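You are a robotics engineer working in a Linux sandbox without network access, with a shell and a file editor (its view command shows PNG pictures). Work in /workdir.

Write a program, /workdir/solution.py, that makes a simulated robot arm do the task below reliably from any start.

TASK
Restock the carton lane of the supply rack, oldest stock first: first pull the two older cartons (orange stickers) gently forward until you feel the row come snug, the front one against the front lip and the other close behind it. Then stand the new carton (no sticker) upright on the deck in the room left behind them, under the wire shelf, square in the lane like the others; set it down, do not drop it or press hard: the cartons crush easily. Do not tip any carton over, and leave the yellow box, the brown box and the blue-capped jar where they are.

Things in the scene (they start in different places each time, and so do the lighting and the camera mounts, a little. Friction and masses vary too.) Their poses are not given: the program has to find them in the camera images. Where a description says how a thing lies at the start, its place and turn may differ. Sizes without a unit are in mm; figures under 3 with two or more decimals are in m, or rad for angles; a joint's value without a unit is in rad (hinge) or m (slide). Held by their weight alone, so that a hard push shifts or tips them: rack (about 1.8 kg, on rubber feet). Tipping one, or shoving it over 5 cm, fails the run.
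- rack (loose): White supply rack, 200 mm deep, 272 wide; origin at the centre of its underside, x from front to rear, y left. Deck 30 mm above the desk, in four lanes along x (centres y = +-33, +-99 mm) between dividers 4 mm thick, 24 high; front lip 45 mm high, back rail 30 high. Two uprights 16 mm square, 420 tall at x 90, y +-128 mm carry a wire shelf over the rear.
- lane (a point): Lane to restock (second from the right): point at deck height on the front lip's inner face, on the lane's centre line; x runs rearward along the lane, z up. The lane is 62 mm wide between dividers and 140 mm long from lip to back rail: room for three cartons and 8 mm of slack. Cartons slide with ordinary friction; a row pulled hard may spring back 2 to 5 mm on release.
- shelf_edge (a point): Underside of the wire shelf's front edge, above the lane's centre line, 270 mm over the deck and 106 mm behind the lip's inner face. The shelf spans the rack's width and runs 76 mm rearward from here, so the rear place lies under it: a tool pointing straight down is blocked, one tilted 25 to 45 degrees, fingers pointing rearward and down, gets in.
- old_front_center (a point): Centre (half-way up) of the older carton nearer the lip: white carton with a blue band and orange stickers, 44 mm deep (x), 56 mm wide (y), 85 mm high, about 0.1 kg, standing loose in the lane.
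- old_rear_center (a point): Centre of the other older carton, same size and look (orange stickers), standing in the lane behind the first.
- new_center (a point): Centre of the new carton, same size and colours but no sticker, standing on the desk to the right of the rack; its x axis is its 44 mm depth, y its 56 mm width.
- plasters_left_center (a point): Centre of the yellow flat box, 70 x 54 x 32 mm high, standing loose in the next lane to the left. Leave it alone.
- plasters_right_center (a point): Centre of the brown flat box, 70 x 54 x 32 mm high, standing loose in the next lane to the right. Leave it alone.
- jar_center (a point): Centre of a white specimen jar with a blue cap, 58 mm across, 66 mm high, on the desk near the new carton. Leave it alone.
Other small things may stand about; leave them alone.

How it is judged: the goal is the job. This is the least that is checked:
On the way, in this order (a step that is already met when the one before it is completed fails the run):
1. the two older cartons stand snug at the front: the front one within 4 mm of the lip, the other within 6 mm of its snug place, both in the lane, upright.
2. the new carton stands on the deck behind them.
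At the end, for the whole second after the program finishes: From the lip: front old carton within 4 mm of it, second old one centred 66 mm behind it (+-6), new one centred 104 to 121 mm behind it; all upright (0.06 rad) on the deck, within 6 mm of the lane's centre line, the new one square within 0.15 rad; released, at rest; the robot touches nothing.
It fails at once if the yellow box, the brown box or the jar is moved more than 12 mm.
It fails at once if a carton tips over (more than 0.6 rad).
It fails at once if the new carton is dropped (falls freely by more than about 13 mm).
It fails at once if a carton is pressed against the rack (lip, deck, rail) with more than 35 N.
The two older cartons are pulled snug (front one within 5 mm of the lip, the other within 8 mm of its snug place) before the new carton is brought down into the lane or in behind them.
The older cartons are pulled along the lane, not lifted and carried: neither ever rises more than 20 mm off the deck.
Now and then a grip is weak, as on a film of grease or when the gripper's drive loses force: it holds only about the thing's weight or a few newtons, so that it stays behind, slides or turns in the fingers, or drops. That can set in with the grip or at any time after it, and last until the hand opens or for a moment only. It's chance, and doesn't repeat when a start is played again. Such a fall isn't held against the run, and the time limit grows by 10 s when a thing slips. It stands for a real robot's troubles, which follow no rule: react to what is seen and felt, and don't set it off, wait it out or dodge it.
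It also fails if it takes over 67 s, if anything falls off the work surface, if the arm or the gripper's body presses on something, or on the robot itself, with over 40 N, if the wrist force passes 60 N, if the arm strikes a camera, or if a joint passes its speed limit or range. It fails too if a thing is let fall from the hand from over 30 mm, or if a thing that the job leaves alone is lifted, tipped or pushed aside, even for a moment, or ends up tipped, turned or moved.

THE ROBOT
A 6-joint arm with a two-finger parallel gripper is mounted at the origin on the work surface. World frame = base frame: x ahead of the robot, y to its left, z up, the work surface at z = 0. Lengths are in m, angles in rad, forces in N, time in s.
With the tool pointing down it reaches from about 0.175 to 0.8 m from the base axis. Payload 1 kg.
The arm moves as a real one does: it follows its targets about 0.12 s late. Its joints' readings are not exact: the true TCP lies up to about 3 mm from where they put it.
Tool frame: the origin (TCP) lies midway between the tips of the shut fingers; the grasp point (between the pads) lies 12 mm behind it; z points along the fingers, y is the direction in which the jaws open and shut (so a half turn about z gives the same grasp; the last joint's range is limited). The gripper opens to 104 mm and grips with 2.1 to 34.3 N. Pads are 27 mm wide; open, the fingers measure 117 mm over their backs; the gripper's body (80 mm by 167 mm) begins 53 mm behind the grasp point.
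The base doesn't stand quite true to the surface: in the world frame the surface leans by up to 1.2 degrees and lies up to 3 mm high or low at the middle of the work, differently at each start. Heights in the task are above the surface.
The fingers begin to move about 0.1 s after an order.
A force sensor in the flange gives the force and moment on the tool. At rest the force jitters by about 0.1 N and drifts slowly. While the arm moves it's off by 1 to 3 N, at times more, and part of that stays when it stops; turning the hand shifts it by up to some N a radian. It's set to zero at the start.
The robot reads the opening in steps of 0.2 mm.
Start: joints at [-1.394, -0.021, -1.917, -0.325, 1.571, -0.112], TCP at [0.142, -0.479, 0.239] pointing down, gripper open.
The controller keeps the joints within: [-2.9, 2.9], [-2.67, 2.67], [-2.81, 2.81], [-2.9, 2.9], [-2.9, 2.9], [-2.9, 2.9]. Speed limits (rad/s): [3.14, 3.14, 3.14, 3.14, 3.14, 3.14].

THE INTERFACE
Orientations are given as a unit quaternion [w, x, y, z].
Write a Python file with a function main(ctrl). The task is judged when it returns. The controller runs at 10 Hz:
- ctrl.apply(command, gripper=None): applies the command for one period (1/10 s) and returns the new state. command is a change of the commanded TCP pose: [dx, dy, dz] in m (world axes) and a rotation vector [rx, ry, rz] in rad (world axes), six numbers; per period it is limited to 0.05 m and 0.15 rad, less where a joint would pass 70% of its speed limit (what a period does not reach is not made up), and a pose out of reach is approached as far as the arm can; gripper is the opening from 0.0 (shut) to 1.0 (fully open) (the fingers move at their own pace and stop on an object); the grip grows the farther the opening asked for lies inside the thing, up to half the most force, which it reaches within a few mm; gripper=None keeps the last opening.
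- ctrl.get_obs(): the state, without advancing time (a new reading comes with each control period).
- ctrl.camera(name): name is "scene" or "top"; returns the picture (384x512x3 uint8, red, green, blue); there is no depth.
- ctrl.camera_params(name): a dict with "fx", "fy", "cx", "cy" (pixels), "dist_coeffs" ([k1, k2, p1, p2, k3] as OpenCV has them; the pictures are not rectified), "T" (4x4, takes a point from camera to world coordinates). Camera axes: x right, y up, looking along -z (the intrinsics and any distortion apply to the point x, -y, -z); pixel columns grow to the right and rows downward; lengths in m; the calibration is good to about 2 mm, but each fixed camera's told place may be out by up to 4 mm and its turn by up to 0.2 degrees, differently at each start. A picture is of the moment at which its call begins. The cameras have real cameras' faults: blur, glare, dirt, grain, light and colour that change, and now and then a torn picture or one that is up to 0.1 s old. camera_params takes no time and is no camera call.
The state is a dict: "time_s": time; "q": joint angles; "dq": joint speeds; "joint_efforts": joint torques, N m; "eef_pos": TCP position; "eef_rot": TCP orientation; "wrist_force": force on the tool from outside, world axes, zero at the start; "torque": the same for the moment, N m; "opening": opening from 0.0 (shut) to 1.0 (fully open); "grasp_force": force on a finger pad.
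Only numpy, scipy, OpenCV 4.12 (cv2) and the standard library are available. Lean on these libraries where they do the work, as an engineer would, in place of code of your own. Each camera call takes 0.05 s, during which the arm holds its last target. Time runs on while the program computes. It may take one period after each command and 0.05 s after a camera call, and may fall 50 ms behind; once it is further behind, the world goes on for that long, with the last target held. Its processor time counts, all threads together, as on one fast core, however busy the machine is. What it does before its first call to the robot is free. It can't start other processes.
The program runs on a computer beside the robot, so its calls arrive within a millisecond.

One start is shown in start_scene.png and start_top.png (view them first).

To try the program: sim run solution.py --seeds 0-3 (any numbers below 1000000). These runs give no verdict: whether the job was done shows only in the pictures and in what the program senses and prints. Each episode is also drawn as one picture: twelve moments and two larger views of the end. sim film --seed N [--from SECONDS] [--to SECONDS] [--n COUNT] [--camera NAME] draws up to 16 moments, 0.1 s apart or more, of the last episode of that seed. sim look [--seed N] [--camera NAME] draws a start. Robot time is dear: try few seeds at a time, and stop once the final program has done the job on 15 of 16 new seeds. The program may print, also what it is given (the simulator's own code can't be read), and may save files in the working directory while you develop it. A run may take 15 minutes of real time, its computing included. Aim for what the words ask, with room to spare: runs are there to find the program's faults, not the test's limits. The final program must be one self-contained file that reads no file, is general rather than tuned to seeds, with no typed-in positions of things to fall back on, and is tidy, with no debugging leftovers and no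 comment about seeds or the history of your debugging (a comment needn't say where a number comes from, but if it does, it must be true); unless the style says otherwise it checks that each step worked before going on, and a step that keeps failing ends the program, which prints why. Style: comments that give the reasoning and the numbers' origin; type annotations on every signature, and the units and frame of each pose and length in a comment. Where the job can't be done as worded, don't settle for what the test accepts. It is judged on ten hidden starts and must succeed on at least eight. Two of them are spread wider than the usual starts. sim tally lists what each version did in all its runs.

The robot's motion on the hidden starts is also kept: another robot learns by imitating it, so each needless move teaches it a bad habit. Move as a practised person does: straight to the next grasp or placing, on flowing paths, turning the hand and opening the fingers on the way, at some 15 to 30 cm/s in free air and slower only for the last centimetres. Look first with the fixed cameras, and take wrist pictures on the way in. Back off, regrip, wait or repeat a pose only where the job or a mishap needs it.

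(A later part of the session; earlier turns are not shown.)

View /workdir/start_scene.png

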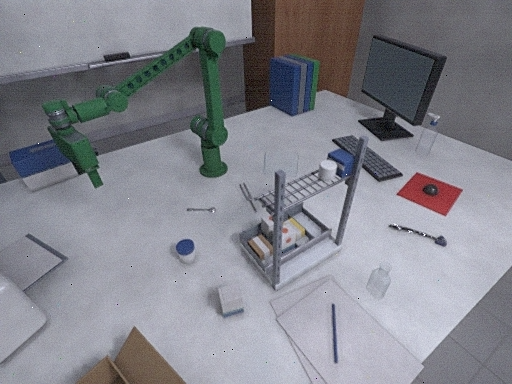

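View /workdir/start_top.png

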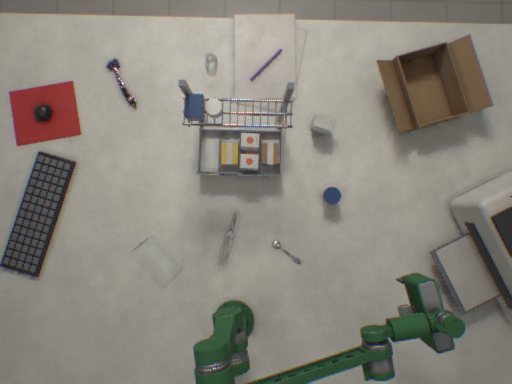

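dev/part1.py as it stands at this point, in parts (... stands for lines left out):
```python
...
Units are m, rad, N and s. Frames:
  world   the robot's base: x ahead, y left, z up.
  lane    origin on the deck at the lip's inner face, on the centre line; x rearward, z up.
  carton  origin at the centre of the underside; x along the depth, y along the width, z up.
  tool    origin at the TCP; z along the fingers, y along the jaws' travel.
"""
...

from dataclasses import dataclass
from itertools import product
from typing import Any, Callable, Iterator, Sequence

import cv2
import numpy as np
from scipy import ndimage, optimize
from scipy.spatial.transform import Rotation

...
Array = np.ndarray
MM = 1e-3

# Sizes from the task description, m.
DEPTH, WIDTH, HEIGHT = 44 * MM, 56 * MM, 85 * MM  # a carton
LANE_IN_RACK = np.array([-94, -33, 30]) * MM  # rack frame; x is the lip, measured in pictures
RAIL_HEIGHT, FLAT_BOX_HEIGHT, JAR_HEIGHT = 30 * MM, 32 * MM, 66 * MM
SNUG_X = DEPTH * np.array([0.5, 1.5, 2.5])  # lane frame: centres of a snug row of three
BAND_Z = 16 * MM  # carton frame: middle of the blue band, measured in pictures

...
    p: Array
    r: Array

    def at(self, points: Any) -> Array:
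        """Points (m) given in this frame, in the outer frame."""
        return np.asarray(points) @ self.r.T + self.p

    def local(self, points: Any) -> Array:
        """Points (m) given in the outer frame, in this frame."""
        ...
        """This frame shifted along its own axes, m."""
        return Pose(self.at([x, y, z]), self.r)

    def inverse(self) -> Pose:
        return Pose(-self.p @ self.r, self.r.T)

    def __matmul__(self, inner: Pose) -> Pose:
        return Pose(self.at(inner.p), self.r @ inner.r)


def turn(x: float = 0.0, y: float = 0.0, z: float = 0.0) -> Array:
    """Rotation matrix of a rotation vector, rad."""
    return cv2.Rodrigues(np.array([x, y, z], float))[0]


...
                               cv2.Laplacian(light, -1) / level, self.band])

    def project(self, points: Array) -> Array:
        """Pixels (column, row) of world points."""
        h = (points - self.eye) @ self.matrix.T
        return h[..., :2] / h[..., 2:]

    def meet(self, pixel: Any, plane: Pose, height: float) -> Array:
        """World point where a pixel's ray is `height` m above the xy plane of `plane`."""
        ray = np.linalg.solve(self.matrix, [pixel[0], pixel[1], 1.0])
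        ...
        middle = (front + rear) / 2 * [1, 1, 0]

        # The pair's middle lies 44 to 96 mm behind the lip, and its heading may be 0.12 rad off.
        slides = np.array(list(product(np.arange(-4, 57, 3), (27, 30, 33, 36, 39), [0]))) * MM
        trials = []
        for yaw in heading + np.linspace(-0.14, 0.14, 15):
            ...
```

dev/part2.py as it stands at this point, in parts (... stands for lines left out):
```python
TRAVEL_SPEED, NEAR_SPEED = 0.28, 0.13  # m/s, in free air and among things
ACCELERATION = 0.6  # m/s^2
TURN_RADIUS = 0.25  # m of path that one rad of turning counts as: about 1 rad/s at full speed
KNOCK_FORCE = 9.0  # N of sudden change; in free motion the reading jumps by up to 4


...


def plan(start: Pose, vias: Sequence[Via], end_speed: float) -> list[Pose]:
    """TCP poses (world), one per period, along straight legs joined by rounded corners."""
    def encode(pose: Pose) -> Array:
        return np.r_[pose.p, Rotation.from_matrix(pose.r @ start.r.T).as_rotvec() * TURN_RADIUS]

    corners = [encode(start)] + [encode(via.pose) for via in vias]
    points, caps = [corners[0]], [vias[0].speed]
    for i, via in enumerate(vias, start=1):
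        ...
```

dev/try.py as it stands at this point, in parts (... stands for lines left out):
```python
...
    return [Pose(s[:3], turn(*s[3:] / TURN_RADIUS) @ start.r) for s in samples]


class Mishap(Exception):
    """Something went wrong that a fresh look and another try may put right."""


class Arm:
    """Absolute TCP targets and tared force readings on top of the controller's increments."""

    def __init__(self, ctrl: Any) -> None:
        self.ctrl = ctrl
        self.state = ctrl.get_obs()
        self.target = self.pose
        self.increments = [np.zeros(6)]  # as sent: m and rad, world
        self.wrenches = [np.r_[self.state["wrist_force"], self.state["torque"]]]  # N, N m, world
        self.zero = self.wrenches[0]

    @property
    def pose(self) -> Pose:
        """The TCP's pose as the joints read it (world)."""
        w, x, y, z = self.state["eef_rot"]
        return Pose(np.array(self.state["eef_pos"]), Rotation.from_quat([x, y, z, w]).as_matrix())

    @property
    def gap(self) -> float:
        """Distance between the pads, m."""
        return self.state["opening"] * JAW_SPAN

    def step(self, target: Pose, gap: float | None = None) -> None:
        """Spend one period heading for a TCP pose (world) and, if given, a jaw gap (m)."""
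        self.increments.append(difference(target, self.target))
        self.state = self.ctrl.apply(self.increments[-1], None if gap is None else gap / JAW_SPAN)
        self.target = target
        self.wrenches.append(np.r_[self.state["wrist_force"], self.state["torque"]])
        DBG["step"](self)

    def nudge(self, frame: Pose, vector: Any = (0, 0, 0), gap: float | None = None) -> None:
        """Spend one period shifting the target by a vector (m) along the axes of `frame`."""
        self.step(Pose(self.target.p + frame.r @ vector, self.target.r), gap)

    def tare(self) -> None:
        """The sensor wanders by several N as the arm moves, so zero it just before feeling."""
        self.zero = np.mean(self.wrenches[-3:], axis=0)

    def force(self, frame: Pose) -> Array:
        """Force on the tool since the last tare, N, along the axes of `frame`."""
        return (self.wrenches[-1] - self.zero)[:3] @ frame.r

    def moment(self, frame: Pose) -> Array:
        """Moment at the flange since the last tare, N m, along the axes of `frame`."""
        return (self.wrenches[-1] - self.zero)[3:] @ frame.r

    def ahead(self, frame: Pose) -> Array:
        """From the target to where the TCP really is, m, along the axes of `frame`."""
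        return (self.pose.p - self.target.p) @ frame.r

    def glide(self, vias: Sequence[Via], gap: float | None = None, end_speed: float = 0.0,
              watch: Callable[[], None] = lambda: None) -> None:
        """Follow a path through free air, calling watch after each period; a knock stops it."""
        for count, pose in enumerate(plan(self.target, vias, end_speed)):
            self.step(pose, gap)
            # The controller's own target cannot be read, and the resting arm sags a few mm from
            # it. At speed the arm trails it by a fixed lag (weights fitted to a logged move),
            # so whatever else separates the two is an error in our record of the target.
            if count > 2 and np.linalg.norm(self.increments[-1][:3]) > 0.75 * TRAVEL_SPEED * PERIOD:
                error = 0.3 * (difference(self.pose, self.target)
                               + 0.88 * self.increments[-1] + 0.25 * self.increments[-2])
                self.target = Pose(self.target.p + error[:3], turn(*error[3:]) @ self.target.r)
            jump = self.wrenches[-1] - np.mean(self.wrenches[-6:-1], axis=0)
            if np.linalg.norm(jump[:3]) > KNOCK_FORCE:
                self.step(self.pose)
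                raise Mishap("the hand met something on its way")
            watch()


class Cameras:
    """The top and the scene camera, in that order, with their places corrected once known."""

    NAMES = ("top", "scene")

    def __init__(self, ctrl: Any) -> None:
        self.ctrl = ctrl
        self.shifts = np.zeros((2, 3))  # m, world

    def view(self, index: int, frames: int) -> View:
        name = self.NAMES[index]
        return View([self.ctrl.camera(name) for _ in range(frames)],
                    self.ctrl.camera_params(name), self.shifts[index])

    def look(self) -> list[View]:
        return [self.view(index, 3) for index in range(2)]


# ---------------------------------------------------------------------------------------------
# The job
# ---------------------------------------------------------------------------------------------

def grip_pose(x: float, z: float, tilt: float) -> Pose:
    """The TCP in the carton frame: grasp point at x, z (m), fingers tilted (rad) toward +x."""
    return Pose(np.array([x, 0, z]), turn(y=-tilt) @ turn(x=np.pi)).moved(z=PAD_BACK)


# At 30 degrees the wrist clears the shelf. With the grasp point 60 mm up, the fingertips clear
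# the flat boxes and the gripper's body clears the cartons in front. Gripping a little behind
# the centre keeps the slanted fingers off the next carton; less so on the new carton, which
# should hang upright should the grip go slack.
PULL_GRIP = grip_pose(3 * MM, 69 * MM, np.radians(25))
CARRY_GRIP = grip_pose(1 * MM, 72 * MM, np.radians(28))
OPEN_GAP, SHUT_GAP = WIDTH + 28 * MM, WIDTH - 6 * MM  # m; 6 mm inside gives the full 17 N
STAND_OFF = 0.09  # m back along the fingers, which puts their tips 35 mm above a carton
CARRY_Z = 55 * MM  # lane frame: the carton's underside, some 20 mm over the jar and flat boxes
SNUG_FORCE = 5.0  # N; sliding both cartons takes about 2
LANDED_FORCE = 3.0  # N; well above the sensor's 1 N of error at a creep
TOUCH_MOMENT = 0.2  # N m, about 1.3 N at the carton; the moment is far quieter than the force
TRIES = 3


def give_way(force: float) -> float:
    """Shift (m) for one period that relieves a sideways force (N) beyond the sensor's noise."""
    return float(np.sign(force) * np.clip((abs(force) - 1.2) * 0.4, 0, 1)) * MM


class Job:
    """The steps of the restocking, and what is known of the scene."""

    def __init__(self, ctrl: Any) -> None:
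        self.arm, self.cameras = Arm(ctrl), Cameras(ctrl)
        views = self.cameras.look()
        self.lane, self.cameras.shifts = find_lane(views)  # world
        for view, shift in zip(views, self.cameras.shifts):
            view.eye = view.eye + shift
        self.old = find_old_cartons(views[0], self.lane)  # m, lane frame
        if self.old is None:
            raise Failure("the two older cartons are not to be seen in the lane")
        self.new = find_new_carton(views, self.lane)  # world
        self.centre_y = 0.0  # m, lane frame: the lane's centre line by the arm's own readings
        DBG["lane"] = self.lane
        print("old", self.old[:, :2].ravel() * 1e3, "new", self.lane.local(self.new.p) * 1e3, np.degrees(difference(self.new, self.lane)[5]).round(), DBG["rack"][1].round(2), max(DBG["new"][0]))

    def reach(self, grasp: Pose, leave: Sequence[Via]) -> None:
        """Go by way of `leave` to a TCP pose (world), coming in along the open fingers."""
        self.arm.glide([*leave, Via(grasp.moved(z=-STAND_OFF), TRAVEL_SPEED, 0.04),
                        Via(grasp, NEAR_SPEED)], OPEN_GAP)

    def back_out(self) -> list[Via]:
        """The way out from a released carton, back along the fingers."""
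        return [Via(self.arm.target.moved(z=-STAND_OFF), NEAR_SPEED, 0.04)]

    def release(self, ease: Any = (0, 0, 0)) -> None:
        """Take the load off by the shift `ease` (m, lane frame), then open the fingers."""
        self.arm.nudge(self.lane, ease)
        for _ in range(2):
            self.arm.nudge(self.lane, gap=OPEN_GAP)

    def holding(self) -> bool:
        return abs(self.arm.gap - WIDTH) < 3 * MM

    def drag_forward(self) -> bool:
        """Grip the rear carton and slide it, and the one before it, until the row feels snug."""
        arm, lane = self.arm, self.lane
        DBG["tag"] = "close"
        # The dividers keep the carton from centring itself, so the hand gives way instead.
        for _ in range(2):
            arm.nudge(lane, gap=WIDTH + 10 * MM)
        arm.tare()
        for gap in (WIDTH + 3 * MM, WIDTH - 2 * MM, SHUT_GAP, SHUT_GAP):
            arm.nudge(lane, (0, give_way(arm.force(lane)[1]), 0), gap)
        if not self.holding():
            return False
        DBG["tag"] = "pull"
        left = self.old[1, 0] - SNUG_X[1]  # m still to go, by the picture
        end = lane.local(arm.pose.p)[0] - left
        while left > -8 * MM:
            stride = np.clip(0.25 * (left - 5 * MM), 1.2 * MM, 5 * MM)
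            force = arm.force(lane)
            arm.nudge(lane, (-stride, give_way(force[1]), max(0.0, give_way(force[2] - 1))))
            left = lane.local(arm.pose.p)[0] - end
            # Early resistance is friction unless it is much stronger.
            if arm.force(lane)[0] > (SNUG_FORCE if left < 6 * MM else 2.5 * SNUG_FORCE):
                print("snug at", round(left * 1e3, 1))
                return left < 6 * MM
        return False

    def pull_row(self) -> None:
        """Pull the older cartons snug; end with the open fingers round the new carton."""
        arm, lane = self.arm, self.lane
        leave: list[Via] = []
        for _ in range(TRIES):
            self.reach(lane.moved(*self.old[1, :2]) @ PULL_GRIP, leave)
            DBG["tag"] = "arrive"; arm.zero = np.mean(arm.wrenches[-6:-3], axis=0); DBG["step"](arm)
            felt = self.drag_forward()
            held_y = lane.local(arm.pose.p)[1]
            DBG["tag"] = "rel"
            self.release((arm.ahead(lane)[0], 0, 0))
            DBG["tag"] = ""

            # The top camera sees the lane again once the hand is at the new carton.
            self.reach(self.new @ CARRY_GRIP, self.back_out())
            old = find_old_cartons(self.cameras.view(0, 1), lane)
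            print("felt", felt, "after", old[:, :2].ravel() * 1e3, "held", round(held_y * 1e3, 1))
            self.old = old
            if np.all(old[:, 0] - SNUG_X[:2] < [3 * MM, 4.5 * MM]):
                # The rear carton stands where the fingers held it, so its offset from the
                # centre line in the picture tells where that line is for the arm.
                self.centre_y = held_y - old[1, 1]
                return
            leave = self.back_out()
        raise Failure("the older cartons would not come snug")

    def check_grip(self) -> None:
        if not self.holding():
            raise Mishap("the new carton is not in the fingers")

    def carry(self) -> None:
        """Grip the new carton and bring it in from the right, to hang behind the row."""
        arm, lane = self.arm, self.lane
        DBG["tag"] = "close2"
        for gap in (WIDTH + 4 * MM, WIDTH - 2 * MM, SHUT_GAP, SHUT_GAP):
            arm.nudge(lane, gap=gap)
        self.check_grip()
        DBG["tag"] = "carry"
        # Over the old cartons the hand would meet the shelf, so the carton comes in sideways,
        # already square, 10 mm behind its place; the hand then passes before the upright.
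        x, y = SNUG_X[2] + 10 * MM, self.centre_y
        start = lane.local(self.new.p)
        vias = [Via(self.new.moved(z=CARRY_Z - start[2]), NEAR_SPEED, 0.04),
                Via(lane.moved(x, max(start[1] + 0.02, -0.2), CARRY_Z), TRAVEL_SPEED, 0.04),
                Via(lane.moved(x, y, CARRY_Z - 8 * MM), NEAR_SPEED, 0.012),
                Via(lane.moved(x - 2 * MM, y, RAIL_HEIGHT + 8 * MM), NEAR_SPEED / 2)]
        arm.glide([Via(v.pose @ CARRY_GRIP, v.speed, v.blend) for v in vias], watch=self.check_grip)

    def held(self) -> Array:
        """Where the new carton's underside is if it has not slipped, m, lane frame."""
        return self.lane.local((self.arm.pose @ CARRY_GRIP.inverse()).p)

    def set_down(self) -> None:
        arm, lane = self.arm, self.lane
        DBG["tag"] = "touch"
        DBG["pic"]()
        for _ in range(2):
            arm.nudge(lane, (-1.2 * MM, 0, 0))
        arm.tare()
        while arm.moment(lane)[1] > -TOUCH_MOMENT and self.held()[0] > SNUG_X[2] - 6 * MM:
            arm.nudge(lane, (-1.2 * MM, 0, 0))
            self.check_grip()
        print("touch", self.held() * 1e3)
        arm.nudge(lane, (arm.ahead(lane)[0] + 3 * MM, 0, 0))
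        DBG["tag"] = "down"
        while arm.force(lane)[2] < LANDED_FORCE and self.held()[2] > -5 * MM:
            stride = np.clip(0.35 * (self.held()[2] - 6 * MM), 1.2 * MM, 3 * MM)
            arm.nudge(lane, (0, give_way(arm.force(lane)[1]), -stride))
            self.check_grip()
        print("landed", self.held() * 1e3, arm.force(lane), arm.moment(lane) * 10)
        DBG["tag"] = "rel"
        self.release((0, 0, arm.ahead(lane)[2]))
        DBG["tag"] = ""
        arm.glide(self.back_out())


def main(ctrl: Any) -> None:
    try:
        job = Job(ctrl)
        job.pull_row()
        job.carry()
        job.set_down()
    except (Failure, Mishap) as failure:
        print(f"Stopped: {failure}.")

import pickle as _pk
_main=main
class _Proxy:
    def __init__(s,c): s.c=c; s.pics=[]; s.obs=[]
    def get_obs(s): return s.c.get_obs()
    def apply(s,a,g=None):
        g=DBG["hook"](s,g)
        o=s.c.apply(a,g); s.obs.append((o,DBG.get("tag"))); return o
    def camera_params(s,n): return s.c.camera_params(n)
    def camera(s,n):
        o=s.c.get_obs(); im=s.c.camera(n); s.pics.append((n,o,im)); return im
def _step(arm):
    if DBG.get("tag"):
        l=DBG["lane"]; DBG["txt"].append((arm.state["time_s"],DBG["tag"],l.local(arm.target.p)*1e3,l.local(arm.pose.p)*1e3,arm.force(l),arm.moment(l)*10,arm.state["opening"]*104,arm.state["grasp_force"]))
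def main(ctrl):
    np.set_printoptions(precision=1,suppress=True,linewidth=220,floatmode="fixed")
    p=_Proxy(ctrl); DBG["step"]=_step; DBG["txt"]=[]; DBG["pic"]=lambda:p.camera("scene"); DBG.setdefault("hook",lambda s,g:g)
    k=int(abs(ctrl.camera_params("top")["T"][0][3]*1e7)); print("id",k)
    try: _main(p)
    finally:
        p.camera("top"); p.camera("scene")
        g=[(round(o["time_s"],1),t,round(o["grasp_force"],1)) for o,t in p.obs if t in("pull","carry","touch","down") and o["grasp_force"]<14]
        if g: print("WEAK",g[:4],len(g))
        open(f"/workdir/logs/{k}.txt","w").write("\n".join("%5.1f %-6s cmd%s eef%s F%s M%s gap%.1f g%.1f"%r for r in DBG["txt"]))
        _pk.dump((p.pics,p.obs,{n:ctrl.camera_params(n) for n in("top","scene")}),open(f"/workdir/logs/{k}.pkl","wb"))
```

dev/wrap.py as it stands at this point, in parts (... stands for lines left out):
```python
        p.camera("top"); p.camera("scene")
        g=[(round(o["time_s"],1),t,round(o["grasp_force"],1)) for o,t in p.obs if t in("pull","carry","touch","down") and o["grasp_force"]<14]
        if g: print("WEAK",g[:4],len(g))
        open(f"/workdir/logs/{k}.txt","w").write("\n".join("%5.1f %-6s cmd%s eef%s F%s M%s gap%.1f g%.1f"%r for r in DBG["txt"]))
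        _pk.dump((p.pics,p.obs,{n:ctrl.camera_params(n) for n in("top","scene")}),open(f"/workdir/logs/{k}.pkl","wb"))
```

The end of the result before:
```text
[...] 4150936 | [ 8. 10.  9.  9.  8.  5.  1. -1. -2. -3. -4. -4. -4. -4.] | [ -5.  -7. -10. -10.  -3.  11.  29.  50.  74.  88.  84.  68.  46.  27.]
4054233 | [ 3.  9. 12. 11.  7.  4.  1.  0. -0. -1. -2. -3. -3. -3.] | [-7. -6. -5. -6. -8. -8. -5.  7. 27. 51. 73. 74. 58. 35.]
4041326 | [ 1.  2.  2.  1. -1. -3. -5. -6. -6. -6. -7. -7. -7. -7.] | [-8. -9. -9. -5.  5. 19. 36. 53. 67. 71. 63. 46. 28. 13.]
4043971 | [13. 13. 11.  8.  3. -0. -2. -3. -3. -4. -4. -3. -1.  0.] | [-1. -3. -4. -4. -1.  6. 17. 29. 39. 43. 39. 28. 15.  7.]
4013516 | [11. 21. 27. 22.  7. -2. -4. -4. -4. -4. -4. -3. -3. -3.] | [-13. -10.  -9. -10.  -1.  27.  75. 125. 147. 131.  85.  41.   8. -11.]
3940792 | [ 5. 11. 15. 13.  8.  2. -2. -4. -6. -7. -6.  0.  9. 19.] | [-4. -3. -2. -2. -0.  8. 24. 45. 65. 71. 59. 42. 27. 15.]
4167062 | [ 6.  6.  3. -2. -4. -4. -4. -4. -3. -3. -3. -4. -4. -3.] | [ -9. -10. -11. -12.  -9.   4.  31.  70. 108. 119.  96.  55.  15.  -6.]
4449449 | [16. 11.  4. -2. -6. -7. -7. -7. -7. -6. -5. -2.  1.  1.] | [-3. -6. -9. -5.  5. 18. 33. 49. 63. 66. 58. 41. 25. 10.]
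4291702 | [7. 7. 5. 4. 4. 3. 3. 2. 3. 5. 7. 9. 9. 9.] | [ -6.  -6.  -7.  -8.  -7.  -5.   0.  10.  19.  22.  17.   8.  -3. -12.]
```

```bash
cd /workdir; python3 - <<'E'
import re
p1=open('dev/part1.py').read()
p1=re.sub(r' *DBG.*\n','',p1)
p1=p1.replace("Any, Callable, Iterator, Sequence","Any, Callable, Sequence")
p1=p1.replace("RAIL_HEIGHT, FLAT_BOX_HEIGHT, JAR_HEIGHT = 30 * MM, 32 * MM, 66 * MM\n","RAIL_HEIGHT, DIVIDER_HEIGHT = 30 * MM, 24 * MM  # above the deck\nSIDE_SLACK = 3 * MM  # how far a carton can stand off the lane's centre line\n")
p1=p1.replace("LANE_IN_RACK = np.array([-94, -33, 30]) * MM  # rack frame; x is the lip, measured in pictures","LANE_IN_RACK = np.array([-94, -33, 30]) * MM  # rack frame; x was measured on snug rows")
p1=p1.replace("# Sizes from the task description, m.","# Sizes in m, from the task description unless a comment says otherwise.")
p1=p1.replace("  carton  origin","  rack    origin at the centre of the underside; axes as the lane's.\n  carton  origin")
p1=p1.replace("from scipy import ndimage, optimize","from numpy.typing import ArrayLike\nfrom scipy import ndimage, optimize").replace("points: Any","points: ArrayLike").replace("pixel: Any","pixel: Sequence[float]")
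p1=p1.replace('''    def inverse(self) -> Pose:
''','''    def inverse(self) -> Pose:
        """The outer frame inside this one."""
''').replace('''inner: Pose) -> Pose:
''','''inner: Pose) -> Pose:
        """A pose given in this frame, in the outer frame."""
''').replace('''cv2.Rodrigues(np.array([x, y, z], float))[0]''','''cv2.Rodrigues(np.array([x, y, z], float))[0]''')
p1=p1.replace("Pixels (column, row) of world points.","Pixels (column, row) of points (m, world).")
p1=p1.replace("np.arange(-4, 57, 3)","np.arange(-4, 57, 3)")
p1+='''

def raised_band(scene: View, lane: Pose) -> float | None:
    """Height (m, lane frame) of a carton caught above the rear place; None if none shows.

    The back rail hides the band of a carton that stands on the deck.
    """
    x = (SNUG_X[2] + DEPTH / 2) / MM + 4
    lines = Lines.cut([((x, -24, BAND_Z / MM), (x, 24, BAND_Z / MM), Z, BLUE)], 8)
    heights = np.arange(DIVIDER_HEIGHT, 45 * MM, 2 * MM)
    strength = scene.evidence(lines, lane.r, lane.at(np.outer(heights, Z)), np.zeros(1), 3)[0]
    # An upright may hide half of it. Measured: under 0.01 when seated, 0.02 to 0.15 when raised.
    strength = np.sort(strength[..., 0], axis=1)[:, -3:].mean(axis=1)
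    return float(heights[strength.argmax()]) if strength.max() > 0.018 else None
'''
p2=open('dev/part2.py').read()
p2=p2.replace('''    """TCP poses (world), one per period, along straight legs joined by rounded corners."""
''','''    """TCP poses (world), one per period, along straight legs joined by rounded corners.

    The path starts from rest and ends at end_speed, m/s.
    """
''').replace("        return np.r_[pose.p, Rotation.from_matrix(pose.r @ start.r.T).as_rotvec() * TURN_RADIUS]","        return np.r_[pose.p, difference(pose, start)[3:] * TURN_RADIUS]")
p2=p2.replace("in free motion the reading jumps by up to 4","the sensor's own error in motion is 1 to 3")
p3=r'''class Mishap(Exception):
    """Something went wrong that a fresh look and another try may put right."""


class Arm:
    """Absolute TCP targets and tared force readings on top of the controller's increments."""

    def __init__(self, ctrl: Any) -> None:
        self.ctrl = ctrl
        self.state = ctrl.get_obs()
        self.target = self.pose  # world
        self.increments: list[Array] = []  # as sent: m and rad, world
        self.wrenches: list[Array] = []  # as read: N and N m, world
        self.zero = np.zeros(6)

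    @property
    def pose(self) -> Pose:
        """The TCP's pose as the joints read it (world)."""
        w, x, y, z = self.state["eef_rot"]
        return Pose(np.array(self.state["eef_pos"]), Rotation.from_quat([x, y, z, w]).as_matrix())

    @property
    def gap(self) -> float:
        """Distance between the pads, m."""
        return self.state["opening"] * JAW_SPAN

    def step(self, target: Pose, gap: float | None = None) -> None:
        """Spend one period heading for a TCP pose (world) and, if given, a jaw gap (m)."""
        self.increments.append(difference(target, self.target))
        self.state = self.ctrl.apply(self.increments[-1], None if gap is None else gap / JAW_SPAN)
        self.target = target
        self.wrenches.append(np.r_[self.state["wrist_force"], self.state["torque"]])

    def nudge(self, frame: Pose, shift: ArrayLike = (0, 0, 0), gap: float | None = None) -> None:
        """Spend one period moving the target by shift (m, along the axes of `frame`)."""
        self.step(Pose(self.target.p + frame.r @ shift, self.target.r), gap)

    def tare(self) -> None:
        """The sensor wanders by several N as the arm moves, so zero it just before feeling."""
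        self.zero = np.mean(self.wrenches[-3:], axis=0)

    def force(self, frame: Pose) -> Array:
        """Force on the tool since the last tare, N, along the axes of `frame`."""
        return (self.wrenches[-1] - self.zero)[:3] @ frame.r

    def moment(self, frame: Pose) -> Array:
        """Moment at the flange since the last tare, N m, along the axes of `frame`."""
        return (self.wrenches[-1] - self.zero)[3:] @ frame.r

    def lag(self, frame: Pose) -> Array:
        """The shift (m, along the axes of `frame`) that brings the target back to the TCP."""
        return (self.pose.p - self.target.p) @ frame.r

    def glide(self, vias: Sequence[Via], gap: float | None = None, end_speed: float = 0.0,
              watch: Callable[[], None] = lambda: None) -> None:
        """Follow a path through free air, calling watch after each period; a knock stops it."""
        for count, pose in enumerate(plan(self.target, vias, end_speed)):
            self.step(pose, gap)
            watch()
            if count < 2:
                continue
            recent = np.mean(self.wrenches[-1 - min(count, 5):-1], axis=0)
            if np.linalg.norm((self.wrenches[-1] - recent)[:3]) > KNOCK_FORCE:
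                self.step(self.pose)
                raise Mishap("the hand met something on its way")
            # The controller's own target cannot be read, and at the start the arm rests a few mm
            # from it. At speed the arm trails it by a fixed lag (weights from a logged move), so
            # whatever else separates the two is an error in our record of the target.
            if np.linalg.norm(self.increments[-1][:3]) > 0.75 * TRAVEL_SPEED * PERIOD:
                error = 0.3 * (difference(self.pose, self.target)
                               + 0.88 * self.increments[-1] + 0.25 * self.increments[-2])
                self.target = Pose(self.target.p + error[:3], turn(*error[3:]) @ self.target.r)


# ---------------------------------------------------------------------------------------------
# The job
# ---------------------------------------------------------------------------------------------

def grip_pose(x: float, z: float, tilt: float) -> Pose:
    """The TCP in the carton frame: grasp point at x, z (m), fingers tilted (rad) toward +x."""
    return Pose(np.array([x, 0, z]), turn(y=-tilt) @ turn(x=np.pi)).moved(z=PAD_BACK)


# The tilt takes the wrist clear of the shelf, but lowers the gripper's body toward the cartons
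# in front: these grips leave it about 10 mm. Gripping a little behind the centre keeps the
# slanted fingers off the next carton.
PULL_GRIP = grip_pose(6 * MM, 69 * MM, np.radians(25))
CARRY_GRIP = grip_pose(3.5 * MM, 72 * MM, np.radians(28))
OPEN_GAP, SHUT_GAP = WIDTH + 28 * MM, WIDTH - 6 * MM  # m; 6 mm inside gives a 17 N grip
FIRM_GRIP = 12.0  # N
STAND_OFF = 0.09  # m back along the fingers, which puts their tips 50 mm above a carton
CARRY_Z = 55 * MM  # lane frame: the carton's underside, some 20 mm over the jar and flat boxes
GATE_Y = -0.2  # m, lane frame: from here inward the hand overlaps the upright sideways
CREEP = 1.2 * MM  # per period; contact force then grows by a few N a period
SNUG_FORCE = 5.0  # N; sliding both cartons takes about 2
LANDED_FORCE = 3.5  # N; well above the sensor's 1 N of error at a creep
TOUCH_MOMENT = 0.2  # N m, about 1 N at the carton; the moment is far quieter than the force
TRIES = 4
TOP, SCENE = 0, 1  # the cameras' numbers


def give_way(force: float) -> float:
    """Shift (m) for one period that relieves a force (N) beyond the sensor's noise."""
    return float(np.sign(force) * np.clip((abs(force) - 1.2) * 0.4, 0, 1)) * MM


def rack_clearance(lane: Pose, tool: Pose) -> float:
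    """Room (m) between the hand at a TCP pose (world) and the rack's right upright and shelf."""
    # Lane frame, mm: the upright's axis and the shelf's right edge, both taken as 11 mm thick.
    rack = np.r_[np.linspace((184, -95, 0), (184, -95, 390), 27),
                 np.linspace((112, -100, 270), (182, -100, 270), 6)] * MM
    points = tool.local(lane.at(rack))
    # Tool frame, mm: centre and half sizes of the gripper's body and, from pictures, the wrist.
    boxes = np.array([[(0, 0, -115), (40, 84, 50)], [(0, 0, -230), (40, 40, 65)]]) * MM
    return min(np.linalg.norm(np.maximum(abs(points - centre) - half, 0), axis=1).min()
               for centre, half in boxes) - 11 * MM


class Job:
    """The steps of the restocking, and what is known of the scene."""

    def __init__(self, ctrl: Any) -> None:
        self.ctrl, self.arm = ctrl, Arm(ctrl)
        self.shifts = np.zeros((2, 3))  # m, world: corrections to the cameras' told places
        views = [self.look(TOP), self.look(SCENE)]
        self.lane, self.shifts = find_lane(views)  # world
        for view, shift in zip(views, self.shifts):
            view.eye = view.eye + shift
        self.old = find_old_cartons(views[TOP], self.lane)  # m, lane frame
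        if self.old is None:
            raise Failure("the two older cartons are not to be seen in the lane")
        self.new = self.clear_of_rack(find_new_carton(views, self.lane))  # world
        self.spot = self.new  # world: a place on the desk known to be free for the new carton
        self.snug = False
        self.centre_y = 0.0  # m, lane frame: the lane's centre line by the arm's own readings

    def look(self, camera: int) -> View:
        """A fresh view from the TOP or the SCENE camera."""
        name = ("top", "scene")[camera]
        return View([self.ctrl.camera(name) for _ in range(3)], self.ctrl.camera_params(name),
                    self.shifts[camera])

    def clear_of_rack(self, carton: Pose) -> Pose:
        """The carton's pose (world), twisted as little as keeps the hand off the rack.

        The closing jaws turn the carton square with them, so a modest twist costs nothing.
        """
        def room(pose: Pose) -> float:
            grasp = pose @ CARRY_GRIP
            tools = (grasp.moved(z=-STAND_OFF), grasp, pose.moved(z=HEIGHT) @ CARRY_GRIP)
            return min(12 * MM, *(rack_clearance(self.lane, tool) for tool in tools))

        twists = np.radians([0, 6, -6, 12, -12, 18, -18, 24, -24])
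        return max((carton @ Pose(np.zeros(3), turn(z=twist)) for twist in twists), key=room)

    # ----- Moves shared by the steps

    def reach(self, grasp: Pose, leave: Sequence[Via]) -> None:
        """Go by way of `leave` to a TCP pose (world), coming in along the open fingers."""
        self.arm.glide([*leave, Via(grasp.moved(z=-STAND_OFF), TRAVEL_SPEED, 0.04),
                        Via(grasp, NEAR_SPEED)], OPEN_GAP)

    def back_out(self, distance: float = STAND_OFF) -> list[Via]:
        """The way out from a released carton: distance (m) back along the fingers."""
        return [Via(self.arm.target.moved(z=-distance), NEAR_SPEED, 0.04)]

    def holding(self) -> bool:
        """Whether the pads stand a carton's width apart."""
        return abs(self.arm.gap - WIDTH) < 3 * MM

    def check_hold(self) -> None:
        if not self.holding():
            raise Mishap("the carton is not in the fingers")

    def grip(self) -> None:
        """Close on a carton; if the grip feels weak, let go and take hold again."""
        arm, frame = self.arm, self.arm.target
        for _ in range(TRIES):
            for _ in range(2):
                arm.nudge(frame, gap=WIDTH + 10 * MM)
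            arm.tare()
            # Dividers keep a carton from centring itself, so the hand gives way instead.
            for gap in (WIDTH + 3 * MM, WIDTH - 2 * MM, *[SHUT_GAP] * 4):
                arm.nudge(frame, (0, give_way(arm.force(frame)[1]), 0), gap)
                if self.holding() and arm.state["grasp_force"] > FIRM_GRIP:
                    return
            self.check_hold()
        raise Failure("the gripper will not take a firm hold")

    def release(self, ease: ArrayLike) -> None:
        """Take the load off by the shift `ease` (m, lane frame), then open the fingers."""
        self.arm.nudge(self.lane, ease)
        for _ in range(2):
            self.arm.nudge(self.lane, gap=OPEN_GAP)

    def held(self, frame: Pose) -> Array:
        """Where the new carton's underside is if it has not slipped, m, in `frame`."""
        return frame.local((self.arm.pose @ CARRY_GRIP.inverse()).p)

    def carry(self, way: Sequence[Via], end_speed: float) -> None:
        """Take the new carton through poses of its own (world), ending at end_speed (m/s)."""
        vias = [Via(via.pose @ CARRY_GRIP, via.speed, via.blend) for via in way]
        self.arm.glide(vias, end_speed=end_speed, watch=self.check_hold)

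    def lower(self, floor: Pose) -> bool:
        """Lower the new carton to the xy plane of `floor` (world); True if it is felt to land.

        The floor's height is known to some 5 mm. A slack grip feels nothing, hence the limit.
        """
        arm = self.arm
        while self.held(floor)[2] > -6 * MM:
            stride = np.clip(0.35 * (self.held(floor)[2] - 6 * MM), CREEP, 3 * MM)
            arm.nudge(floor, (0, give_way(arm.force(floor)[1]), -stride))
            self.check_hold()
            if arm.force(floor)[2] > LANDED_FORCE:
                return True
        return False

    # ----- The steps

    def pull_row(self) -> bool:
        """Slide the gripped rear carton forward, and so the front one; True if it feels snug."""
        arm, lane = self.arm, self.lane
        left = self.old[1, 0] - SNUG_X[1]  # m still to go, by the picture
        end = lane.local(arm.pose.p)[0] - left
        while left > -8 * MM and self.holding():
            stride = np.clip(0.25 * (left - 5 * MM), CREEP, 5 * MM)
            _, sideways, up = arm.force(lane)
            arm.nudge(lane, (-stride, give_way(sideways), give_way(max(0.0, up - 1))))
            left = lane.local(arm.pose.p)[0] - end
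            # Resistance well short of the end is friction, unless it is much stronger.
            nearly_there = left < 5 * MM
            if arm.force(lane)[0] > (SNUG_FORCE if nearly_there else 2.5 * SNUG_FORCE):
                return nearly_there
        return False

    def check_row(self, felt_snug: bool, held_y: float) -> bool:
        """Whether the row is snug, the fingers having let go of it at held_y (m, lane frame)."""
        old = find_old_cartons(self.look(TOP), self.lane)
        if old is None:
            if not felt_snug:
                raise Failure("the older cartons neither felt snug nor can be seen in the lane")
            self.centre_y = held_y
            return True
        # The rear carton stands where the fingers held it, so its offset from the centre line
        # in the picture tells where that line is for the arm.
        self.old = old
        self.centre_y = held_y - np.clip(old[1, 1], -SIDE_SLACK, SIDE_SLACK)
        return bool(np.all(old[:, 0] - SNUG_X[:2] < [3 * MM, 4.5 * MM]))  # 4 and 6 are allowed

    def bring_in(self) -> None:
        """Carry the new carton to hang just behind its place, above the back rail.

        Passing over the older cartons would take the hand into the shelf, so the carton comes
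        in from the right, already square, with the hand passing in front of the upright.
        """
        lane, x, y = self.lane, SNUG_X[2] + 11 * MM, self.centre_y
        start = self.held(lane)
        way = [Via(self.new.moved(z=CARRY_Z - start[2]), NEAR_SPEED, 0.04)]
        if start[1] < -WIDTH:
            way += [Via(lane.moved(x, max(start[1], GATE_Y), CARRY_Z), TRAVEL_SPEED, 0.04),
                    Via(lane.moved(x, y, CARRY_Z - 4 * MM), NEAR_SPEED, 0.01)]
        way.append(Via(lane.moved(x - 3 * MM, y, CARRY_Z - 7 * MM), NEAR_SPEED / 4))
        self.carry(way, CREEP / PERIOD)

    def touch_row(self) -> None:
        """Feel for the back of the row, then stand off 3 mm, near the middle of the 8 mm slack."""
        arm, lane = self.arm, self.lane

        def creep() -> None:
            # Below the lip's top, a push cannot tip the row; the rail is still 10 mm lower.
            sink = lane.local((arm.target @ CARRY_GRIP.inverse()).p)[2] > RAIL_HEIGHT + 11 * MM
            arm.nudge(lane, (-CREEP, 0, -CREEP * sink))
            self.check_hold()

        creep()
        creep()
        arm.tare()
        while abs(arm.moment(lane)[1]) < TOUCH_MOMENT and self.held(lane)[0] > SNUG_X[2] - 7 * MM:
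            creep()
        arm.nudge(lane, (arm.lag(lane)[0] + 3 * MM, 0, 0))

    def set_down(self) -> None:
        """Stand the new carton on the deck behind the row and let go."""
        arm, lane = self.arm, self.lane
        for _ in range(TRIES):
            self.touch_row()
            landed = self.lower(lane)
            if landed and self.held(lane)[2] < DIVIDER_HEIGHT / 2:
                break
            # An early or unfelt landing: the carton has slid in the fingers, or it is caught.
            twist = arm.moment(arm.pose)[2]
            arm.nudge(lane, (0, 0, arm.lag(lane)[2]))
            if raised_band(self.look(SCENE), lane) is None:
                break
            # A divider under one side twists the hand about the fingers, by some 0.07 N m.
            aside = -np.sign(twist) * SIDE_SLACK if abs(twist) > 0.025 else 0.0
            x, y, z = self.held(lane)
            self.carry([Via(lane.moved(x + 3 * MM, y + aside, z + 15 * MM), NEAR_SPEED / 2)], 0.0)
        else:
            raise Mishap("the new carton will not go down between the dividers")
        self.release((0, 0, arm.lag(lane)[2]))

    # ----- Putting things right

    def put_back(self) -> None:
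        """Stand the new carton on the desk where it was, to take a fresh grip of it."""
        lane = self.lane
        x, y, z = self.held(lane)
        turned = (self.arm.target @ CARRY_GRIP.inverse()).r
        way = [Via(Pose(lane.at([x, y, max(z + 5 * MM, CARRY_Z)]), turned), NEAR_SPEED, 0.01)]
        if y > GATE_Y:
            way.append(Via(lane.moved(SNUG_X[2] + 11 * MM, GATE_Y, CARRY_Z), NEAR_SPEED, 0.04))
        way += [Via(self.spot.moved(z=CARRY_Z + LANE_IN_RACK[2]), TRAVEL_SPEED, 0.03),
                Via(self.spot.moved(z=30 * MM), NEAR_SPEED)]  # it may hang up to 25 mm low
        self.carry(way, 0.0)
        self.arm.nudge(lane)
        self.arm.tare()
        self.lower(self.spot)
        self.release((0, 0, self.arm.lag(lane)[2]))

    def recover(self) -> bool:
        """Free the hand, back off and find the new carton anew; True if it is in its place."""
        arm, lane = self.arm, self.lane
        if self.snug and self.holding():
            try:
                self.put_back()
            except Mishap:
                if self.holding():
                    raise
        x, y, _ = self.held(lane)
        over_place = self.snug and abs(y - self.centre_y) < 8 * MM and x > SNUG_X[2] - 12 * MM
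        self.release(arm.lag(lane))
        arm.glide(self.back_out(0.15))  # far enough to uncover the carton for the top camera
        if over_place:
            height = raised_band(self.look(SCENE), lane)
            if height is None:
                return True
            self.new = lane.moved(SNUG_X[2] + 5 * MM, self.centre_y, height)
        elif self.snug:
            views = [self.look(TOP), self.look(SCENE)]
            self.spot = self.new = self.clear_of_rack(find_new_carton(views, lane))
        return False

    def run(self) -> None:
        """Do the whole job, trying again after a mishap."""
        arm, lane = self.arm, self.lane
        leave: list[Via] = []
        for _ in range(TRIES):
            try:
                if self.snug:
                    self.reach(self.new @ CARRY_GRIP, leave)
                else:
                    self.reach(lane.moved(*self.old[1, :2]) @ PULL_GRIP, leave)
                    self.grip()
                    felt_snug = self.pull_row()
                    held_y = lane.local(arm.pose.p)[1]
                    self.release((arm.lag(lane)[0], 0, 0))
                    # The top camera sees the lane again once the hand is at the new carton.
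                    self.reach(self.new @ CARRY_GRIP, self.back_out())
                    self.snug = self.check_row(felt_snug, held_y)
                    if not self.snug:
                        print("The row is not snug; pulling again.")
                        leave = self.back_out()
                        continue
                self.grip()
                self.bring_in()
                self.set_down()
            except Mishap as mishap:
                print(f"Mishap: {mishap}.")
                if self.recover():
                    print("The new carton slipped out over its place and is not caught above it.")
                    return
                leave = []
            else:
                arm.glide(self.back_out())
                print("The lane is restocked.")
                return
        step = "standing the new carton in the lane" if self.snug else "pulling the row snug"
        raise Failure(f"{step} had not worked after {TRIES} tries")


def main(ctrl: Any) -> None:
    """Restock the lane, or print why it could not be done."""
    try:
        Job(ctrl).run()
    except (Failure, Mishap) as reason:
        print(f"Stopped: {reason}.")
'''
open('solution.py','w').write(p1+p2+p3)
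E
cat > dev/wrap.py <<'E'

import pickle as _pk
_main=main
DBG={"tag":"","txt":[],"since":0,"hook":lambda g:g}
class _Proxy:
    def __init__(s,c): s.c=c; s.pics=[]; s.obs=[]
    def get_obs(s): return s.c.get_obs()
    def apply(s,a,g=None):
        DBG["since"]+=1
        o=s.c.apply(a,DBG["hook"](g)); s.obs.append((o,DBG["tag"])); return o
    def camera_params(s,n): return s.c.camera_params(n)
    def camera(s,n):
        o=s.c.get_obs(); im=s.c.camera(n); s.pics.append((n,o,im)); return im
_st=Arm.step
def _step(arm,*a,**k):
    _st(arm,*a,**k); l=DBG["job"].lane
    DBG["txt"].append((arm.state["time_s"],DBG["tag"],l.local(arm.target.p)*1e3,l.local(arm.pose.p)*1e3,arm.force(l),arm.moment(l)*10,arm.state["opening"]*104,arm.state["grasp_force"]))
Arm.step=_step
def _wrap(name,rep=None):
    f=getattr(Job,name)
    def g(s,*a,**k):
        DBG["job"]=s; old=DBG["tag"]; DBG["tag"]=name; DBG["since"]=0; DBG[name]=DBG.get(name,0)+1
        try: r=f(s,*a,**k)
        finally: DBG["tag"]=old
        if rep: print(name,rep(s,r,a))
        return r
    setattr(Job,name,g)
for n in ("reach","grip","release","bring_in","put_back","recover"): _wrap(n)
_wrap("__init__",lambda s,r,a:(s.old[:,:2].ravel()*1e3,s.lane.local(s.new.p)*1e3,int(np.degrees(difference(s.new,s.lane)[5]))))
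_wrap("check_row",lambda s,r,a:(r,bool(a[0]),s.old[:,:2].ravel()*1e3,round(float(s.centre_y)*1e3,1)))
_wrap("pull_row"); _wrap("touch_row",lambda s,r,a:s.held(s.lane)*1e3)
_wrap("lower",lambda s,r,a:(r,s.held(a[0])*1e3,s.arm.force(s.lane),s.arm.moment(s.arm.pose)*100,round(s.arm.state["grasp_force"],1)))
def main(ctrl):
    np.set_printoptions(precision=1,suppress=True,linewidth=220,floatmode="fixed")
    p=_Proxy(ctrl)
    k=int(abs(ctrl.camera_params("top")["T"][0][3]*1e7)); print("id",k); DBG["id"]=k
    try: _main(p)
    finally:
        p.camera("top"); p.camera("scene")
        g=[(round(o["time_s"],1),t,round(o["grasp_force"],1)) for o,t in p.obs if t in("pull_row","bring_in","touch_row","lower") and o["grasp_force"]<14]
        if g: print("WEAK",g[:4],len(g))
        open(f"/workdir/logs/{k}.txt","w").write("\n".join("%5.1f %-9s cmd%s eef%s F%s M%s gap%.1f g%.1f"%r for r in DBG["txt"]))
        _pk.dump((p.pics,p.obs,{n:ctrl.camera_params(n) for n in("top","scene")}),open(f"/workdir/logs/{k}.pkl","wb"))
E
cat solution.py dev/wrap.py > dev/try.py; sim run dev/try.py --seeds 21,24 | grep -v -E "drawn|printed"; tail -n 75 logs/3940792.txt
```

```text
seed 21: ran (20.4 s, 0.75 s of it while the program computed)
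  peaks (forces smoothed over 0.04 s; joint_speed as a share of its limit): {'wrist_N': 7.41, 'joint_speed': 0.22}
    id 4435083
    __init__ (array([ 39.5,   0.7, 115.4,   0.2]), array([ -87.0, -333.0,  -28.6]), -49)
    check_row (True, True, array([22.0,  0.7, 65.8,  1.5]), -2.0)
    touch_row [104.6  -2.3  41.4]
    lower (True, array([108.6,  -1.5,  -0.1]), array([-0.4, -0.4,  3.7]), array([-12.3,   0.3,  -1.0]), 17.0)
    The lane is restocked.
seed 24: ran (20.55 s, 0.7 s of it while the program computed)
  peaks (forces smoothed over 0.04 s; joint_speed as a share of its limit): {'wrist_N': 7.29, 'joint_speed': 0.23}
    id 3940792
    __init__ (array([ 36.6,   0.0, 108.2,   0.9]), array([ 130.6, -497.4,  -29.3]), -53)
    check_row (True, True, array([19.7, -0.2, 64.2,  3.0]), -4.1)
    touch_row [107.9  -2.7  40.9]
    lower (True, array([113.2,  -3.0,   1.5]), array([-2.4,  1.1,  6.4]), array([-5.7,  5.7, -1.5]), 17.1)
    The lane is restocked.
2 run
 11.8 bring_in  cmd[ 136.0 -504.8   57.0] eef[ 136.5 -505.9   42.0] F[-0.5 -0.7 -2.9] M[0.9 0.8 0.1] gap55.9 g17.1
 11.8 bring_in  cmd[ 136.0 -504.8   70.0] eef[ 136.8 -506.2   54.9] F[ 0.8 -0.3 -2.5] M[0.8 0.6 0.0] gap55.9 g17.1
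 11.9 bring_in  cmd[ 136.0 -504.5   83.2] eef[ 136.9 -506.3   68.4] F[-0.2 -1.2 -1.8] M[ 0.7  0.6 -0.1] gap55.9 g17.1
 12.1 bring_in  cmd[ 135.9 -501.5   97.6] eef[ 136.7 -505.7   81.9] F[-1.9 -1.7 -2.4] M[0.8 0.5 0.1] gap55.9 g17.1
 12.2 bring_in  cmd[ 135.8 -495.1  108.0] eef[ 136.2 -503.7   95.8] F[-0.2 -0.7 -2.6] M[0.2 0.5 0.1] gap55.9 g17.1
 12.2 bring_in  cmd[ 135.6 -485.0  114.3] eef[ 136.0 -498.0  106.8] F[ 0.5 -0.1 -1.3] M[ 0.3  0.6 -0.0] gap55.9 g17.1
 12.3 bring_in  cmd[ 135.3 -469.8  116.1] eef[ 135.7 -487.9  113.3] F[-1.1  0.2 -1.3] M[-0.1  0.4 -0.0] gap55.9 g17.1
 12.4 bring_in  cmd[ 134.9 -449.9  116.1] eef[ 135.2 -473.2  115.4] F[-1.5 -1.9 -1.7] M[ 0.2  0.8 -0.1] gap55.9 g17.1
 12.6 bring_in  cmd[ 134.5 -427.8  116.1] eef[ 134.8 -454.3  115.9] F[ 1.3 -2.4 -5.2] M[0.0 0.9 0.1] gap55.9 g17.1
 12.7 bring_in  cmd[ 134.1 -405.6  116.2] eef[ 135.0 -432.1  115.9] F[-1.9 -1.1  0.3] M[0.2 1.1 0.4] gap55.9 g17.1
 12.8 bring_in  cmd[ 133.6 -383.5  116.2] eef[ 134.6 -409.7  116.0] F[-0.5 -2.2 -1.7] M[-0.0  1.1  0.3] gap55.9 g17.1
 12.8 bring_in  cmd[ 133.2 -361.3  116.2] eef[ 134.1 -387.3  116.1] F[ 0.5 -0.9 -2.1] M[-0.3  1.2  0.2] gap55.9 g17.1
 12.9 bring_in  cmd[ 132.8 -339.2  116.2] eef[ 133.4 -365.2  116.2] F[-1.4 -1.4 -3.0] M[-0.5  1.4  0.5] gap55.9 g17.1
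 13.1 bring_in  cmd[ 132.4 -317.0  116.3] eef[ 132.8 -343.1  116.3] F[ 0.4 -1.0 -1.5] M[-0.5  1.5  0.3] gap55.9 g17.1
 13.2 bring_in  cmd[ 131.9 -294.9  116.3] eef[ 132.3 -320.8  116.3] F[-0.4 -0.8 -0.6] M[-0.8  1.7  0.3] gap55.9 g17.1
 13.2 bring_in  cmd[ 131.5 -272.7  116.3] eef[ 132.0 -298.5  116.3] F[-0.5 -1.6 -1.8] M[-1.1  1.8  0.4] gap55.9 g17.1
 13.3 bring_in  cmd[ 131.1 -250.6  116.3] eef[ 131.6 -276.2  116.4] F[-0.4 -3.0 -2.5] M[-1.2  1.9  0.5] gap55.9 g17.1
 13.4 bring_in  cmd[ 130.7 -228.4  116.4] eef[ 131.2 -253.9  116.4] F[ 1.3 -5.5 -1.9] M[-1.6  1.8  0.4] gap55.9 g17.1
 13.6 bring_in  cmd[ 130.4 -206.8  116.3] eef[ 130.8 -231.8  116.4] F[-0.4 -4.3 -3.3] M[-1.9  1.8  0.5] gap55.9 g17.1
 13.7 bring_in  cmd[ 130.2 -187.4  116.1] eef[ 130.5 -210.4  116.4] F[-0.2 -2.4 -3.3] M[-1.9  1.8  0.5] gap55.9 g17.1
 13.8 bring_in  cmd[ 130.1 -170.9  115.8] eef[ 130.4 -190.6  116.2] F[-0.3 -3.3 -1.9] M[-1.9  1.7  0.5] gap55.9 g17.1
 13.8 bring_in  cmd[ 130.1 -157.1  115.5] eef[ 130.2 -173.7  115.9] F[ 0.9 -4.5 -1.3] M[-2.0  1.8  0.6] gap55.9 g17.1
 13.9 bring_in  cmd[ 130.1 -144.1  115.3] eef[ 130.2 -159.1  115.7] F[ 0.0 -1.9 -0.7] M[-2.0  1.7  0.5] gap55.9 g17.1
 14.1 bring_in  cmd[ 130.1 -131.1  115.0] eef[ 130.3 -145.4  115.5] F[ 0.0 -3.3 -1.2] M[-2.2  1.7  0.4] gap55.9 g17.1
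 14.2 bring_in  cmd[ 130.1 -118.1  114.7] eef[ 130.4 -132.2  115.2] F[ 0.3 -2.0 -0.9] M[-2.2  1.7  0.5] gap55.9 g17.1
 14.2 bring_in  cmd[ 130.1 -105.1  114.5] eef[ 130.5 -119.0  115.0] F[ 0.9 -1.3 -2.1] M[-2.2  1.8  0.5] gap55.9 g17.1
 14.3 bring_in  cmd[130.1 -92.2 114.2] eef[ 130.6 -105.9  115.0] F[ 1.3 -2.6 -1.0] M[-2.1  1.9  0.3] gap55.9 g17.1
 14.4 bring_in  cmd[130.1 -79.2 113.9] eef[130.7 -92.8 115.3] F[ 0.3 -2.1 -0.8] M[-2.4  1.8  0.5] gap55.9 g17.1
 14.6 bring_in  cmd[130.1 -66.2 113.7] eef[130.5 -79.7 115.1] F[ 0.9 -2.6 -2.8] M[-2.1  1.8  0.4] gap55.9 g17.1
 14.7 bring_in  cmd[130.1 -53.2 113.4] eef[129.8 -66.7 113.8] F[-0.7 -2.5 -2.6] M[-2.1  1.9  0.4] gap55.9 g17.1
 14.8 bring_in  cmd[130.1 -40.2 113.1] eef[129.7 -53.7 113.2] F[ 0.6 -2.2 -2.5] M[-2.3  1.8  0.5] gap55.9 g17.1
 14.8 bring_in  cmd[130.1 -27.2 112.9] eef[130.0 -40.7 113.1] F[ 0.2 -2.1 -1.8] M[-2.1  1.8  0.4] gap55.9 g17.1
 14.9 bring_in  cmd[130.1 -14.4 112.6] eef[130.3 -27.8 113.1] F[-0.3 -2.2 -2.3] M[-2.3  1.7  0.5] gap55.9 g17.1
 15.1 bring_in  cmd[129.2  -5.8 111.5] eef[130.3 -14.9 112.9] F[ 0.1 -1.4 -2.2] M[-1.6  1.7  0.7] gap55.9 g17.1
 15.2 bring_in  cmd[127.1  -4.1 109.4] eef[129.3  -6.7 111.5] F[ 0.6 -1.7 -1.4] M[-1.6  2.3  0.4] gap55.9 g17.1
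 15.2 touch_row cmd[125.9  -4.1 108.2] eef[128.8  -3.5 111.0] F[ 1.5 -2.2 -1.3] M[-1.8  1.6  0.3] gap55.9 g17.1
 15.3 touch_row cmd[124.7  -4.1 107.0] eef[127.2  -2.9 109.4] F[ 0.5 -2.7 -1.1] M[-2.0  1.9  0.7] gap55.9 g17.1
 15.4 touch_row cmd[123.5  -4.1 105.8] eef[125.7  -3.0 107.9] F[ 0.1  0.4 -0.5] M[-0.2 -0.1 -0.2] gap55.9 g17.1
 15.6 touch_row cmd[122.3  -4.1 104.6] eef[124.3  -3.0 106.5] F[-0.4  0.1  0.2] M[-0.2 -0.0 -0.3] gap55.9 g17.1
 15.7 touch_row cmd[121.1  -4.1 103.4] eef[123.0  -3.0 105.1] F[ 0.2  0.2 -0.4] M[-0.3 -0.0 -0.1] gap55.9 g17.1
 15.8 touch_row cmd[119.9  -4.1 102.2] eef[121.7  -3.0 103.9] F[ 0.1 -0.1 -0.2] M[-0.4 -0.3 -0.2] gap55.9 g17.1
 15.8 touch_row cmd[118.7  -4.1 102.2] eef[120.5  -3.0 102.8] F[-0.2  0.0 -0.1] M[-0.3  0.3 -0.0] gap55.9 g17.1
 15.9 touch_row cmd[117.5  -4.1 102.2] eef[119.2  -3.0 101.8] F[-0.4 -0.2 -0.1] M[-0.3 -0.1 -0.2] gap55.9 g17.1
 16.1 touch_row cmd[116.3  -4.1 102.2] eef[117.8  -3.0 101.2] F[-0.1 -0.2 -0.4] M[-0.2 -0.0 -0.1] gap55.9 g17.1
 16.1 touch_row cmd[115.1  -4.1 102.2] eef[117.0  -2.9 101.8] F[ 2.4  0.3 -1.6] M[ 0.4 -5.3  0.1] gap55.9 g17.1
 16.2 touch_row cmd[120.0  -4.1 102.2] eef[116.9  -2.9 102.3] F[ 2.9 -0.3 -2.3] M[ 0.3 -6.2  0.1] gap55.9 g17.1
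 16.4 lower     cmd[120.0  -4.1  99.2] eef[118.3  -2.8 101.9] F[ 0.0  0.1 -1.1] M[-0.4 -0.5 -0.1] gap55.9 g17.1
 16.4 lower     cmd[120.0  -4.1  96.2] eef[119.3  -2.8  99.6] F[-0.1  0.2 -0.3] M[-0.2 -0.2 -0.1] gap55.9 g17.1
 16.6 lower     cmd[120.0  -4.1  93.2] eef[119.7  -2.8  96.7] F[-0.6 -0.4  0.4] M[-0.1  0.0 -0.0] gap55.9 g17.1
 16.6 lower     cmd[120.0  -4.1  90.2] eef[120.0  -2.8  93.7] F[-1.0  0.5 -0.5] M[-0.2  0.2 -0.0] gap55.9 g17.1
 16.8 lower     cmd[120.0  -4.1  87.2] eef[120.1  -2.9  90.8] F[-1.1 -0.2 -0.0] M[-0.3  0.1 -0.1] gap55.9 g17.1
 16.9 lower     cmd[120.0  -4.1  84.2] eef[120.3  -2.9  87.8] F[0.1 0.0 0.3] M[-0.0 -0.0 -0.2] gap55.9 g17.1
 16.9 lower     cmd[120.0  -4.1  81.2] eef[120.3  -3.0  84.8] F[-0.4 -0.1  0.1] M[-0.2  0.1 -0.2] gap55.9 g17.1
 17.1 lower     cmd[120.0  -4.1  78.2] eef[120.4  -3.0  81.8] F[-0.5 -0.3 -0.2] M[-0.2  0.0 -0.2] gap55.9 g17.1
 17.1 lower     cmd[120.0  -4.1  75.2] eef[120.4  -3.0  78.8] F[-0.3  0.1 -0.3] M[-0.2 -0.1  0.0] gap55.9 g17.1
 17.2 lower     cmd[120.0  -4.1  72.2] eef[120.4  -3.1  75.8] F[-0.7  0.1 -0.3] M[-0.2 -0.1 -0.2] gap55.9 g17.1
 17.4 lower     cmd[120.0  -4.1  69.3] eef[120.4  -3.1  72.9] F[-0.5 -0.0 -0.5] M[-0.2 -0.1  0.1] gap55.9 g17.1
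 17.4 lower     cmd[120.0  -4.1  67.4] eef[120.4  -3.1  70.0] F[-0.9 -0.3 -0.5] M[-0.3 -0.1 -0.0] gap55.9 g17.1
 17.6 lower     cmd[120.0  -4.1  66.2] eef[120.4  -3.0  68.0] F[-0.4  0.7 -0.0] M[-0.4 -0.1 -0.1] gap55.9 g17.1
 17.6 lower     cmd[120.0  -4.1  65.0] eef[120.4  -3.0  66.6] F[-0.8  0.4 -0.6] M[-0.3 -0.3 -0.1] gap55.9 g17.1
 17.8 lower     cmd[120.0  -4.1  63.8] eef[120.4  -2.9  65.4] F[-0.7  0.4 -0.4] M[-0.3 -0.1 -0.1] gap55.9 g17.1
 17.9 lower     cmd[120.0  -4.1  62.6] eef[120.4  -2.9  64.2] F[-0.2  0.4 -0.0] M[-0.3 -0.1  0.0] gap55.9 g17.1
 17.9 lower     cmd[120.0  -4.1  61.4] eef[120.4  -2.9  63.1] F[-0.6  0.2  0.7] M[-0.5  0.1 -0.0] gap55.9 g17.2
 18.1 lower     cmd[120.0  -4.1  60.2] eef[121.1  -3.0  63.0] F[-1.7  0.8  3.3] M[-0.4 -0.3 -0.2] gap55.9 g17.1
 18.1 lower     cmd[120.0  -4.1  59.0] eef[121.8  -3.1  63.0] F[-2.4  1.1  6.4] M[-0.6 -0.6 -0.1] gap55.9 g17.1
 18.2 release   cmd[120.0  -4.1  63.0] eef[122.1  -3.2  63.0] F[-2.4  1.0  7.0] M[-0.6 -1.4 -0.1] gap55.9 g17.1
 18.4 release   cmd[120.0  -4.1  63.0] eef[121.6  -3.2  63.0] F[0.4 0.9 1.9] M[-0.8 -3.5 -0.1] gap55.9 g17.1
 18.4 release   cmd[120.0  -4.1  63.0] eef[120.9  -2.5  62.4] F[-0.1  0.1  1.0] M[-0.4 -1.3 -0.2] gap73.7 g0.0
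 18.6           cmd[119.0  -4.1  65.0] eef[120.3  -2.5  62.8] F[0.2 0.7 0.8] M[-0.2 -1.3 -0.2] gap82.6 g0.0
 18.6           cmd[115.9  -4.1  70.8] eef[119.0  -2.6  65.1] F[0.3 0.9 0.3] M[-0.3 -1.6 -0.1] gap83.9 g0.0
 18.8           cmd[110.9  -4.1  80.1] eef[116.1  -2.8  70.8] F[0.6 0.6 0.3] M[-0.4 -1.3 -0.2] gap83.9 g0.0
 18.9           cmd[105.7  -4.1  90.0] eef[111.9  -3.0  79.4] F[-0.3  0.8  1.2] M[-0.2 -1.2 -0.3] gap83.9 g0.0
 18.9           cmd[100.7  -4.1  99.3] eef[107.0  -3.1  89.0] F[-0.2  0.4  1.4] M[-0.2 -1.4 -0.2] gap83.9 g0.0
 19.1           cmd[ 97.6  -4.1 105.1] eef[102.5  -3.1  98.0] F[-0.3  0.3  0.5] M[-0.2 -1.4 -0.0] gap83.9 g0.0
 19.1           cmd[ 96.6  -4.1 107.1] eef[ 99.3  -3.1 104.1] F[-0.0 -0.2  1.5] M[-0.3 -1.4 -0.2] gap83.9 g0.0
```

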